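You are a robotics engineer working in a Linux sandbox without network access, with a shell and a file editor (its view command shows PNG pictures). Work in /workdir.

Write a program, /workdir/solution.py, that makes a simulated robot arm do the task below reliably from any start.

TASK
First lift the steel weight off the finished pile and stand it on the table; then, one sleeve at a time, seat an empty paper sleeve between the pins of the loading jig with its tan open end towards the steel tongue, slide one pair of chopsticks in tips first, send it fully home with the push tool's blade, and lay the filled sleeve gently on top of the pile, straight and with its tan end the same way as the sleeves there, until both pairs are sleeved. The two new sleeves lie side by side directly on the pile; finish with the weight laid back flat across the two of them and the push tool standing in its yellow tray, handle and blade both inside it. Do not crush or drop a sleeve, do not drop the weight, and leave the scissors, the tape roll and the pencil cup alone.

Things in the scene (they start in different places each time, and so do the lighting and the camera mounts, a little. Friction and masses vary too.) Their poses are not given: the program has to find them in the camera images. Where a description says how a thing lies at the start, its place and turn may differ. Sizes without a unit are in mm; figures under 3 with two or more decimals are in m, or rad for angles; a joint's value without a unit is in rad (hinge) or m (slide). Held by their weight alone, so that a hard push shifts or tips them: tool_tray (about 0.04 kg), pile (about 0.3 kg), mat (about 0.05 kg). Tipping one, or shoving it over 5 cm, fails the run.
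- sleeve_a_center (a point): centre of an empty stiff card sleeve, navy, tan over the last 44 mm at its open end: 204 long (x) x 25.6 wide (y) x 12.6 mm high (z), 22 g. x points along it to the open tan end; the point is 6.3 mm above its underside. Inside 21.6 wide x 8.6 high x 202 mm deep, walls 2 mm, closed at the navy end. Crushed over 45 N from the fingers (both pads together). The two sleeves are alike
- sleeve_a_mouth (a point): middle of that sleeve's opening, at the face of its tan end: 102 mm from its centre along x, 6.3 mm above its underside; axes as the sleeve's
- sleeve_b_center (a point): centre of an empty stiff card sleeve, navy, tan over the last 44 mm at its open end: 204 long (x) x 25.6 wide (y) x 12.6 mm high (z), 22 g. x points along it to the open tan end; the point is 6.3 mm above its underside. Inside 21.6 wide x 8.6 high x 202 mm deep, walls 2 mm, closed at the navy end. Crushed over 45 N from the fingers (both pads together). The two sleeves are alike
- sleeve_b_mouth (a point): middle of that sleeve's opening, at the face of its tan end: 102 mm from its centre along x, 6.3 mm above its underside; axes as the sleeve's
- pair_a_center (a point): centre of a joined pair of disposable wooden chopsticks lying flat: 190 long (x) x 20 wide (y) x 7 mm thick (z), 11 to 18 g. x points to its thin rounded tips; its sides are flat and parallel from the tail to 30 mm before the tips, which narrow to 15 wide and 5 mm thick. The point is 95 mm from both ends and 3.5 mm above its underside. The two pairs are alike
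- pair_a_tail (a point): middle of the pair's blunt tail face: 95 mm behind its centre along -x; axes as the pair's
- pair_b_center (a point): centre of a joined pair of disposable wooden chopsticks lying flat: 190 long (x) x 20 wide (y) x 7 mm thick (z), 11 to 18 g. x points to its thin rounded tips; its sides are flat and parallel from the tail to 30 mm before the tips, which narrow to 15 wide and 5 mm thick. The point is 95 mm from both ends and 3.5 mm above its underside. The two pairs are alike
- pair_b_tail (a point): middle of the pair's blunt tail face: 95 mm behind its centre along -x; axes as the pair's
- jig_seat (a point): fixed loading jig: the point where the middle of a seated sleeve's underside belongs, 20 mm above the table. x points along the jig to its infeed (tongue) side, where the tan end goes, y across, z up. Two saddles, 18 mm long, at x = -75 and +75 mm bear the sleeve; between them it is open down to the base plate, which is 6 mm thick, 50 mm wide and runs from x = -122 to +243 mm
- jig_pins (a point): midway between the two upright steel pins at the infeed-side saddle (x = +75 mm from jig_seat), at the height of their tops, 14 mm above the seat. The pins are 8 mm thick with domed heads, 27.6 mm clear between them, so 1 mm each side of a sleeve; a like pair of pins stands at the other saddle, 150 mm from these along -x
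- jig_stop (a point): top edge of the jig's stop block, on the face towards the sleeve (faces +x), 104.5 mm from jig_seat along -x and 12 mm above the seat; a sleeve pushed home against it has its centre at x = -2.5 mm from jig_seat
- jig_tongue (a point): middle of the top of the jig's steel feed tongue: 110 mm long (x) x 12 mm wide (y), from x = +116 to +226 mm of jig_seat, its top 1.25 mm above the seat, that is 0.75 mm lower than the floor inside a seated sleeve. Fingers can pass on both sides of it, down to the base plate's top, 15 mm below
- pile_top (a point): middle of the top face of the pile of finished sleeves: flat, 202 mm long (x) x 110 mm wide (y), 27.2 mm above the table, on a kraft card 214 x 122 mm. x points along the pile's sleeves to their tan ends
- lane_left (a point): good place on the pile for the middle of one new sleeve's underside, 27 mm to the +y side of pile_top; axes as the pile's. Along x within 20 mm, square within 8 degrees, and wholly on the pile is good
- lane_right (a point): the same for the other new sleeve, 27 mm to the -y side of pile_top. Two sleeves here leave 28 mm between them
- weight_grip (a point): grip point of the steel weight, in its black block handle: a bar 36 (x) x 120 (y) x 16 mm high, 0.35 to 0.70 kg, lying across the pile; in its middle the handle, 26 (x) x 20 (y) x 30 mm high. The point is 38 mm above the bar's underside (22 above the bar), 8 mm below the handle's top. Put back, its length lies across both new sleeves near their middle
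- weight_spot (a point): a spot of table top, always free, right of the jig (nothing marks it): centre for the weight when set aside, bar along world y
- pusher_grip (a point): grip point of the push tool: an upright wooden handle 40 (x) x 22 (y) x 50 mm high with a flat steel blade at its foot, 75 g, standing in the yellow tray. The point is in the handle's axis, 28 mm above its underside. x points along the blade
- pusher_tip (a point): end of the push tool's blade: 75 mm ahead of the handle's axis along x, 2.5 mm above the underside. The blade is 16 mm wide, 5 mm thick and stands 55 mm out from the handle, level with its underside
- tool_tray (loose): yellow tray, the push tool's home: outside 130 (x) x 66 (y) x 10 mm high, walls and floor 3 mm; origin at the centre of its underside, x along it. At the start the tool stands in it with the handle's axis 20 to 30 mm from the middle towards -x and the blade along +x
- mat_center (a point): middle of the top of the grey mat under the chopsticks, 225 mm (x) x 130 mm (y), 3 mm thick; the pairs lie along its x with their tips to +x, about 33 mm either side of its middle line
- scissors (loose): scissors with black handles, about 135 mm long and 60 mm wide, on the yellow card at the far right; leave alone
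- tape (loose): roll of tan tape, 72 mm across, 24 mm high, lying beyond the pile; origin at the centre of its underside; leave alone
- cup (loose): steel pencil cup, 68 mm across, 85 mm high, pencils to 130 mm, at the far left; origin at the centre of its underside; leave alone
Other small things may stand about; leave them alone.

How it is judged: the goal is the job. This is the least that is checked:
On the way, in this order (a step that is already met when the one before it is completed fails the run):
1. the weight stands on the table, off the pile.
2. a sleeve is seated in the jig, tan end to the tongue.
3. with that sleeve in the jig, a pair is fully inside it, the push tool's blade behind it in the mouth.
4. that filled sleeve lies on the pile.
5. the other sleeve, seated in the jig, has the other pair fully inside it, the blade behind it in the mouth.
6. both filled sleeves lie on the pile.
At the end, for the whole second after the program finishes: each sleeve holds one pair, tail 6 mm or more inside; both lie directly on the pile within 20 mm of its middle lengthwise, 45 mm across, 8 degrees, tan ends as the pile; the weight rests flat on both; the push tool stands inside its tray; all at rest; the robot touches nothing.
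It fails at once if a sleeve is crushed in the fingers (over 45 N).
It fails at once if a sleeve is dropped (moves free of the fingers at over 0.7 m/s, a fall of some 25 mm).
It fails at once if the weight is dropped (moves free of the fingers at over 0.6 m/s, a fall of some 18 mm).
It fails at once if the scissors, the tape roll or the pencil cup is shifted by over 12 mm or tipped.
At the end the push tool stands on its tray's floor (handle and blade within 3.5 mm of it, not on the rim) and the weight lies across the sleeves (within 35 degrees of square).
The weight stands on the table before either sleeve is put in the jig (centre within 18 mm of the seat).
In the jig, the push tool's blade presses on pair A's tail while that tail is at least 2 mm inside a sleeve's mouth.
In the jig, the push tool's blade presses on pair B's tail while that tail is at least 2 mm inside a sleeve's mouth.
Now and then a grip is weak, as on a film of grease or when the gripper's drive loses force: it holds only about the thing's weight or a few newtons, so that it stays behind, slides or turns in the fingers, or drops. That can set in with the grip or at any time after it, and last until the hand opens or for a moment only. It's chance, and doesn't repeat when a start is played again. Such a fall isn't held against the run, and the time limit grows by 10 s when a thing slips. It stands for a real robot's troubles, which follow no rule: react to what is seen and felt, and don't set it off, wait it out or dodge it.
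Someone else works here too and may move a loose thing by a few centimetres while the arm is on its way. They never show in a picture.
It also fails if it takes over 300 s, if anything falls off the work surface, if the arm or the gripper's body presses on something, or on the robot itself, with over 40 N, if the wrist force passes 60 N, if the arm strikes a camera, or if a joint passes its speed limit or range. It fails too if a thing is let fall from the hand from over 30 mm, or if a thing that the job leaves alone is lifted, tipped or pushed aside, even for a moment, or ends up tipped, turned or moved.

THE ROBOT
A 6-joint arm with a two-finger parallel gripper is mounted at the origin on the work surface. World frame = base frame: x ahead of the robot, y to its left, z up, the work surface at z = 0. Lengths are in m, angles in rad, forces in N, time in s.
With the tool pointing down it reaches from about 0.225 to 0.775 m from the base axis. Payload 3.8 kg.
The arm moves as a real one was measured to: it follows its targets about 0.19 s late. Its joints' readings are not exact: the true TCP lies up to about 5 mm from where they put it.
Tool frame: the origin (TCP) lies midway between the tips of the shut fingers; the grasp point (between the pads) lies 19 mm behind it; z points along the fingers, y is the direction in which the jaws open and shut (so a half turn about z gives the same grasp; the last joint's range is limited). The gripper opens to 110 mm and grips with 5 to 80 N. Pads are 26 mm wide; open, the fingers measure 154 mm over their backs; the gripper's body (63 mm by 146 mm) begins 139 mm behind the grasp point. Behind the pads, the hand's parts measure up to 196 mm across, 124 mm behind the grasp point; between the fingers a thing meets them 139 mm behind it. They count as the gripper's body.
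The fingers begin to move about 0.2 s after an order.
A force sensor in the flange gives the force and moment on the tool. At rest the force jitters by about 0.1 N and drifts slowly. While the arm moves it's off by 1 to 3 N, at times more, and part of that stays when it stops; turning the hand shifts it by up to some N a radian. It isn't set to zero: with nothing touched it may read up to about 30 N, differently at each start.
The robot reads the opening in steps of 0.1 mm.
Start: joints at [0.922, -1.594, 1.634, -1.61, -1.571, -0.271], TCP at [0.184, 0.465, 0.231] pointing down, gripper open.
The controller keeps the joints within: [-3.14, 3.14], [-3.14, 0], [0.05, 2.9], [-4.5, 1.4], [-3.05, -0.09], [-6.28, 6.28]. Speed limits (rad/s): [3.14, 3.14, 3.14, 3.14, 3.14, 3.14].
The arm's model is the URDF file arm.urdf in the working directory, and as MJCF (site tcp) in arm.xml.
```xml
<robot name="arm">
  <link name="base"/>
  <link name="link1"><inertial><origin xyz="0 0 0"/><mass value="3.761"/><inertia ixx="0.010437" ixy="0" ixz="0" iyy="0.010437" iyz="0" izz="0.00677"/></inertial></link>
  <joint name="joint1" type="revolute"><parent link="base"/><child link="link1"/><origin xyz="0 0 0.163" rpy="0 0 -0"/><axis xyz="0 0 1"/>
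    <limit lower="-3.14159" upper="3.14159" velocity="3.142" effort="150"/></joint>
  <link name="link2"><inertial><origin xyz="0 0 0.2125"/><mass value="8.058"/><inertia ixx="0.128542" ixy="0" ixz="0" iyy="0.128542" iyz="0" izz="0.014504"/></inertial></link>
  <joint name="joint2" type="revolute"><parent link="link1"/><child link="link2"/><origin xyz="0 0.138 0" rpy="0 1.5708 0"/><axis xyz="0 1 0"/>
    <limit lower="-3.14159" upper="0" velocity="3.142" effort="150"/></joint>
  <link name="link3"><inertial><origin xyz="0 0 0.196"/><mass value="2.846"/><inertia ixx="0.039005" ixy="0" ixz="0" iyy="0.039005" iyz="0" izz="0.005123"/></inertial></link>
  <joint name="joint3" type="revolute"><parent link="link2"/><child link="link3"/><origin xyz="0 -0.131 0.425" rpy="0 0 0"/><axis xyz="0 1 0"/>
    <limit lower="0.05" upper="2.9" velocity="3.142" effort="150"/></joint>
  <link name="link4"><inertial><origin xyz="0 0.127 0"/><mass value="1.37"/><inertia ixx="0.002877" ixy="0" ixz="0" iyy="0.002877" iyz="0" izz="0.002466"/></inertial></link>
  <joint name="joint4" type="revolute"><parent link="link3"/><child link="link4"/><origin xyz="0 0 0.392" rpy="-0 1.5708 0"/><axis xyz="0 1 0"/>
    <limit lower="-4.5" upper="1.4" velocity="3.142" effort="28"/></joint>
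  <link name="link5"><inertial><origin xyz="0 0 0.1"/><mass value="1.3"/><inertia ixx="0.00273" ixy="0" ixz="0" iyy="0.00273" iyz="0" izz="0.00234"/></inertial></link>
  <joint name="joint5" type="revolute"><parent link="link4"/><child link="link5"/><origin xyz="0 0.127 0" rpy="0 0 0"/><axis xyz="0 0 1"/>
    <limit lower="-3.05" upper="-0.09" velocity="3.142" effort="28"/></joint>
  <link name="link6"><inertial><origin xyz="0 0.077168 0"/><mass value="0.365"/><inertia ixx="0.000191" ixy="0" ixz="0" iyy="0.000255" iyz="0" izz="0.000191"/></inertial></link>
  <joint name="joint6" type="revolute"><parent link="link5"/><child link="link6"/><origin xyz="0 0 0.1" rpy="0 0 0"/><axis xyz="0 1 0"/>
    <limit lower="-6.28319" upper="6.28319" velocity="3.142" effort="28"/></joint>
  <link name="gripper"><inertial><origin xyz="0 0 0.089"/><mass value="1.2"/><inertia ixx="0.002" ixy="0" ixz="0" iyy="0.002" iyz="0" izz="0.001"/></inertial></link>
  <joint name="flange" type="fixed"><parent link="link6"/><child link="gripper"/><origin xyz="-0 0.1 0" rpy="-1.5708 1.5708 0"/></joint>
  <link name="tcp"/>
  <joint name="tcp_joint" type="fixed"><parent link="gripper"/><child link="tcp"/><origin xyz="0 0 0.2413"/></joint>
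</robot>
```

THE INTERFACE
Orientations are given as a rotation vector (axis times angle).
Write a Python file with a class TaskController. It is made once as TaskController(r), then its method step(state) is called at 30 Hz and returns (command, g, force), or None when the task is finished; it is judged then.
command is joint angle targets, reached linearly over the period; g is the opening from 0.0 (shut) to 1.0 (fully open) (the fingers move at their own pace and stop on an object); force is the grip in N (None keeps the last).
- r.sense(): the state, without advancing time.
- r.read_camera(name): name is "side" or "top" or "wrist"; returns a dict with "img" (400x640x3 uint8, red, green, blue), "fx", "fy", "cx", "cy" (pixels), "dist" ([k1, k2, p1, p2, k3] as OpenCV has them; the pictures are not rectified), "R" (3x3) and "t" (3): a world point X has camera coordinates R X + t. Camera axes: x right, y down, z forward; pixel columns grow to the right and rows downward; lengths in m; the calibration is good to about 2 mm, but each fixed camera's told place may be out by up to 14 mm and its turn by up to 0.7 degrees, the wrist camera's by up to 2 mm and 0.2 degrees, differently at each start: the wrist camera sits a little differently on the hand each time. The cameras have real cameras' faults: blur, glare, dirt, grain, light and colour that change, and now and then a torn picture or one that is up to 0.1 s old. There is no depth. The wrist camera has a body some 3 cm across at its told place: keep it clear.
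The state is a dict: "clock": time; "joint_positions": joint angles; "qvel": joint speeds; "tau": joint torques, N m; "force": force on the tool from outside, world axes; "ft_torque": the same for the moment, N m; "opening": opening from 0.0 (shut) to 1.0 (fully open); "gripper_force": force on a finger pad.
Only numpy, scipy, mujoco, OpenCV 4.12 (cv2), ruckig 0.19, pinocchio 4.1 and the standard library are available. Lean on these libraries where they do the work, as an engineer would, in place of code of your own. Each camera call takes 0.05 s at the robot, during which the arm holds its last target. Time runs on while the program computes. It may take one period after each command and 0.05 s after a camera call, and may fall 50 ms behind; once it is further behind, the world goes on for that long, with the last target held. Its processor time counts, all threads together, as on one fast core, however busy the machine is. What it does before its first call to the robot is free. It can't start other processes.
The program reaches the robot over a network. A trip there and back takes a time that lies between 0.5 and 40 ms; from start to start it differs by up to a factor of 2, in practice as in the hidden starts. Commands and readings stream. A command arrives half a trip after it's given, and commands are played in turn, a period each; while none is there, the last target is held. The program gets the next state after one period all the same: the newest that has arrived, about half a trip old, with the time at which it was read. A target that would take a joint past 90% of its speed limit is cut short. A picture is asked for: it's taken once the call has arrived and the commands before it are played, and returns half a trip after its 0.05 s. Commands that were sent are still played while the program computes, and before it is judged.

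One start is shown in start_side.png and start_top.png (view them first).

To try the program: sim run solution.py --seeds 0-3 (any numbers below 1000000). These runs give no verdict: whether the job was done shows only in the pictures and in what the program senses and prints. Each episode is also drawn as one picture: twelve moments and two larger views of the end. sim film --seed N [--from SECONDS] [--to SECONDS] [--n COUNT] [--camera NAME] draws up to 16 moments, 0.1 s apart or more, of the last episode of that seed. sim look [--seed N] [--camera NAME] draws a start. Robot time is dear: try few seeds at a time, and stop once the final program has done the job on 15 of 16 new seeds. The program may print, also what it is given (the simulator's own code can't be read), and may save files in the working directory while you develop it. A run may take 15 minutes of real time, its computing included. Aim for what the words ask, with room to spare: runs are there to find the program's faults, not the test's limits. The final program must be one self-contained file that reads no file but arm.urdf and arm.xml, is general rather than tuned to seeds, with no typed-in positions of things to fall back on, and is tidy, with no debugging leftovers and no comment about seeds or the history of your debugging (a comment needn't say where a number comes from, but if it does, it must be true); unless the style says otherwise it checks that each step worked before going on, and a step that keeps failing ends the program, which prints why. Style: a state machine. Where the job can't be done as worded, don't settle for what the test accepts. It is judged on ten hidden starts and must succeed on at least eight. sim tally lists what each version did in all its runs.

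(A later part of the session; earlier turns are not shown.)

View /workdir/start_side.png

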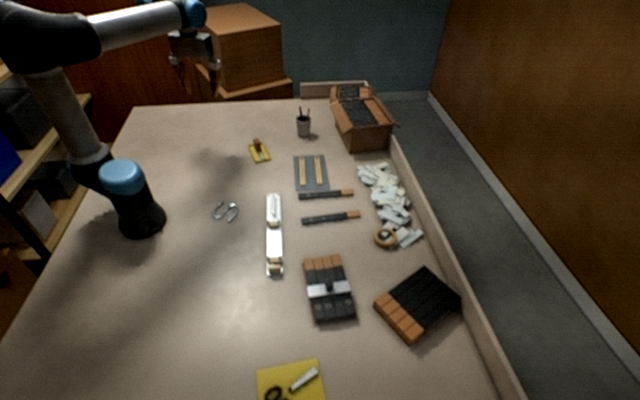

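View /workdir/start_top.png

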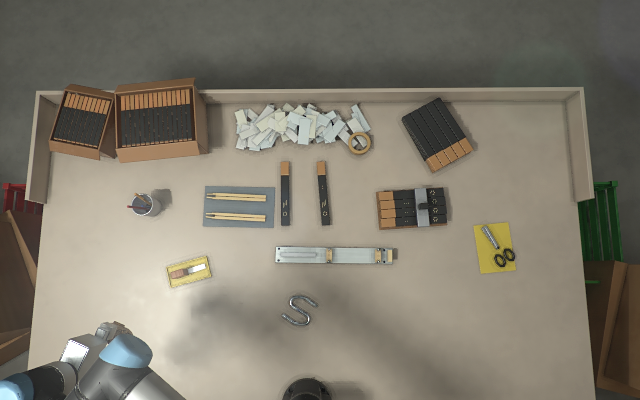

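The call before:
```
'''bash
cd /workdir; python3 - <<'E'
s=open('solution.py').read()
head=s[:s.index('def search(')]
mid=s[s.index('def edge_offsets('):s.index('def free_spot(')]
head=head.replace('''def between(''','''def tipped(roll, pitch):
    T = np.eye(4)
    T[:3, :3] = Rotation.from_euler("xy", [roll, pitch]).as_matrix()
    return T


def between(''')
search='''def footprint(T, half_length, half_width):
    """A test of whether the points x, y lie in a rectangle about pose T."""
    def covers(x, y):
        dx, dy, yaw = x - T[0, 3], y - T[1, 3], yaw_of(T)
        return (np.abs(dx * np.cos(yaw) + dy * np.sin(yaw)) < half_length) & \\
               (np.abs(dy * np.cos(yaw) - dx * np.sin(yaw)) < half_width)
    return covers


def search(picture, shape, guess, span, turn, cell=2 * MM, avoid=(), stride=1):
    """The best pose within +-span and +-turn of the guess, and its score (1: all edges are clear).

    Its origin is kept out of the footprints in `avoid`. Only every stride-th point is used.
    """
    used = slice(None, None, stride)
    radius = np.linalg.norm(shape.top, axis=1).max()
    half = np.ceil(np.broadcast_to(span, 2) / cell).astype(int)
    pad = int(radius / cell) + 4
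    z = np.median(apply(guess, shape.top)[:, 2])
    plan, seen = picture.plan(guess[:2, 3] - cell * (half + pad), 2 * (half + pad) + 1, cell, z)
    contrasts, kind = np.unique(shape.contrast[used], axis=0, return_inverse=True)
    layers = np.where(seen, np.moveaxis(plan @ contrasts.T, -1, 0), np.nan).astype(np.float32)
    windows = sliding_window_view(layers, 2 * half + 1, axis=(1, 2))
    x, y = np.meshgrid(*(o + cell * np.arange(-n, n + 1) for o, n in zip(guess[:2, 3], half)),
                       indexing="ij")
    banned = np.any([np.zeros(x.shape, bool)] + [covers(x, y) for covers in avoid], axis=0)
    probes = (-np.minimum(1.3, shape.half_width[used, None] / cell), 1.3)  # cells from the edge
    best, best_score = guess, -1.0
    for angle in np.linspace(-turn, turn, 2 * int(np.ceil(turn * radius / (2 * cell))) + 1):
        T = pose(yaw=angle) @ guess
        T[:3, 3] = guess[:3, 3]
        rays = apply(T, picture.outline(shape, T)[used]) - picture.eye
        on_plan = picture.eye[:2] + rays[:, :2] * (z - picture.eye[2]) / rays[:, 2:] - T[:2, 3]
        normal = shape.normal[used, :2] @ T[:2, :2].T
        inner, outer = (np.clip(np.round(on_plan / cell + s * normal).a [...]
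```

View /tmp/a.png

```text
10.png jig 0.82   86 | pile 0.65   94 | tray 0.75   75 | sleeve 0.86    7 | sleeve 0.86    9 | pair 0.95   93 | pair 0.93   89 | tool -105 1.4
11.png jig 0.27   94 | the jig can't be made out 0.7
12.png jig 0.81   88 | pile 0.60   85 | tray 0.77 -107 | sleeve 0.80    0 | sleeve 0.76   -5 | pair 0.93   77 | pair 0.93   79 | tool -107 1.5
13.png jig 0.79   90 | pile 0.64   85 | tray 0.56  -78 | sleeve 0.79    2 | sleeve 0.73    0 | pair 0.91   95 | pair 0.92   95 | tool -78 1.4
14.png jig 0.85   94 | pile 0.55   94 | tray 0.79  -81 | sleeve 0.75    0 | sleeve 0.74   -3 | pair 0.91   95 | pair 0.92  103 | tool -81 1.4
15.png jig 0.75   86 | pile 0.54   88 | tray 0.79  -97 | sleeve 0.80    7 | sleeve 0.77    9 | pair 0.94   89 | pair 0.94   89 | tool -97 1.4
16.png jig 0.80   91 | pile 0.59   97 | tray 0.75  -75 | sleeve 0.79   13 | sleeve 0.80   -2 | pair 0.95   85 | pair 0.94   85 | tool -75 1.4
17.png jig 0.78   89 | pile 0.67   91 | tray 0.75   91 | sleeve 0.85   -5 | sleeve 0.86   -9 | pair 0.94   91 | pair 0.92   91 | tool -89 1.5
18.png jig 0.70   86 | pile 0.63   91 | tray 0.70  102 | sleeve 0.82    2 | sleeve 0.83   -9 | pair 0.92   99 | pair 0.90  101 | tool -78 1.5
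19.png jig 0.86   87 | pile 0.60   92 | tray 0.85  -91 | sleeve 0.75    4 | sleeve 0.81    9 | pair 0.97   95 | pair 0.94   97 | tool -91 1.4
20.png jig 0.79   92 | pile 0.72   97 | tray 0.82  -78 | sleeve 0.89    7 | sleeve 0.86   -7 | pair 0.96   93 | pair 0.98   89 | tool -78 1.4
21.png jig 0.70   89 | pile 0.62   88 | tray 0.79   81 | sleeve 0.88    0 | sleeve 0.78    5 | pair 0.90   87 | pair 0.87   85 | tool -99 1.3
22.png jig 0.55   94 | pile 0.59   96 | tray 0.81  -91 | sleeve 0.75   11 | sleeve 0.72    7 | pair 0.96   95 | pair 0.90  101 | tool -91 1.3
23.png jig 0.83   86 | pile 0.61   86 | tray 0.81 -102 | sleeve 0.87   -2 | sleeve 0.82    5 | pair 0.92  101 | pair 0.92  101 | tool -102 1.3
24.png jig 0.86   90 | pile 0.73   85 | tray 0.80   78 | sleeve 0.84    2 | sleeve 0.86   -5 | pair 0.94   81 | pair 0.93   81 | tool -102 1.3
25.png jig 0.70   91 | pile 0.57   95 | tray 0.79  -97 | sleeve 0.79    0 | sleeve 0.79    4 | pair 0.93   93 | pair 0.94   97 | tool -97 1.3
26.png jig 0.75   92 | pile 0.68   85 | tray 0.77   99 | sleeve 0.87   -5 | sleeve 0.87    7 | pair 0.95   93 | pair 0.97   89 | tool -81 1.3
27.png jig 0.84   89 | pile 0.64   88 | tray 0.80   75 | sleeve 0.88    0 | sleeve 0.85   -2 | pair 0.96  101 | pair 0.95  101 | tool -105 1.3
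28.png jig 0.85   86 | pile 0.63   99 | tray 0.86  -73 | sleeve 0.84   -2 | sleeve 0.84   -9 | pair 0.95   85 | pair 0.94   79 | tool -73 1.3
29.png jig 0.77   90 | pile 0.59   91 | tray 0.81   83 | sleeve 0.80   -4 | sleeve 0.84   11 | pair 0.90  107 | pair 0.91  103 | tool -97 1.4
30.png jig 0.77   94 | pile 0.61   88 | tray 0.79   78 | sleeve 0.80   11 | sleeve 0.76    7 | pair 0.96   95 | pair 0.96   93 | tool -102 1.4
31.png jig 0.78   90 | pile 0.63   86 | tray 0.82   99 | sleeve 0.89    7 | sleeve 0.87   -7 | pair 0.95   91 | pair 0.94   89 | tool -81 1.3
32.png jig 0.73   91 | pile 0.66   94 | tray 0.66  110 | sleeve 0.83    3 | sleeve 0.70   -2 | pair 0.86   99 | pair 0.89   97 | tool -70 1.4
33.png jig 0.63   87 | pile 0.59   89 | tray 0.78  -83 | sleeve 0.88    0 | sleeve 0.88    5 | pair 0.92  101 | pair 0.94  101 | tool -83 1.4
```

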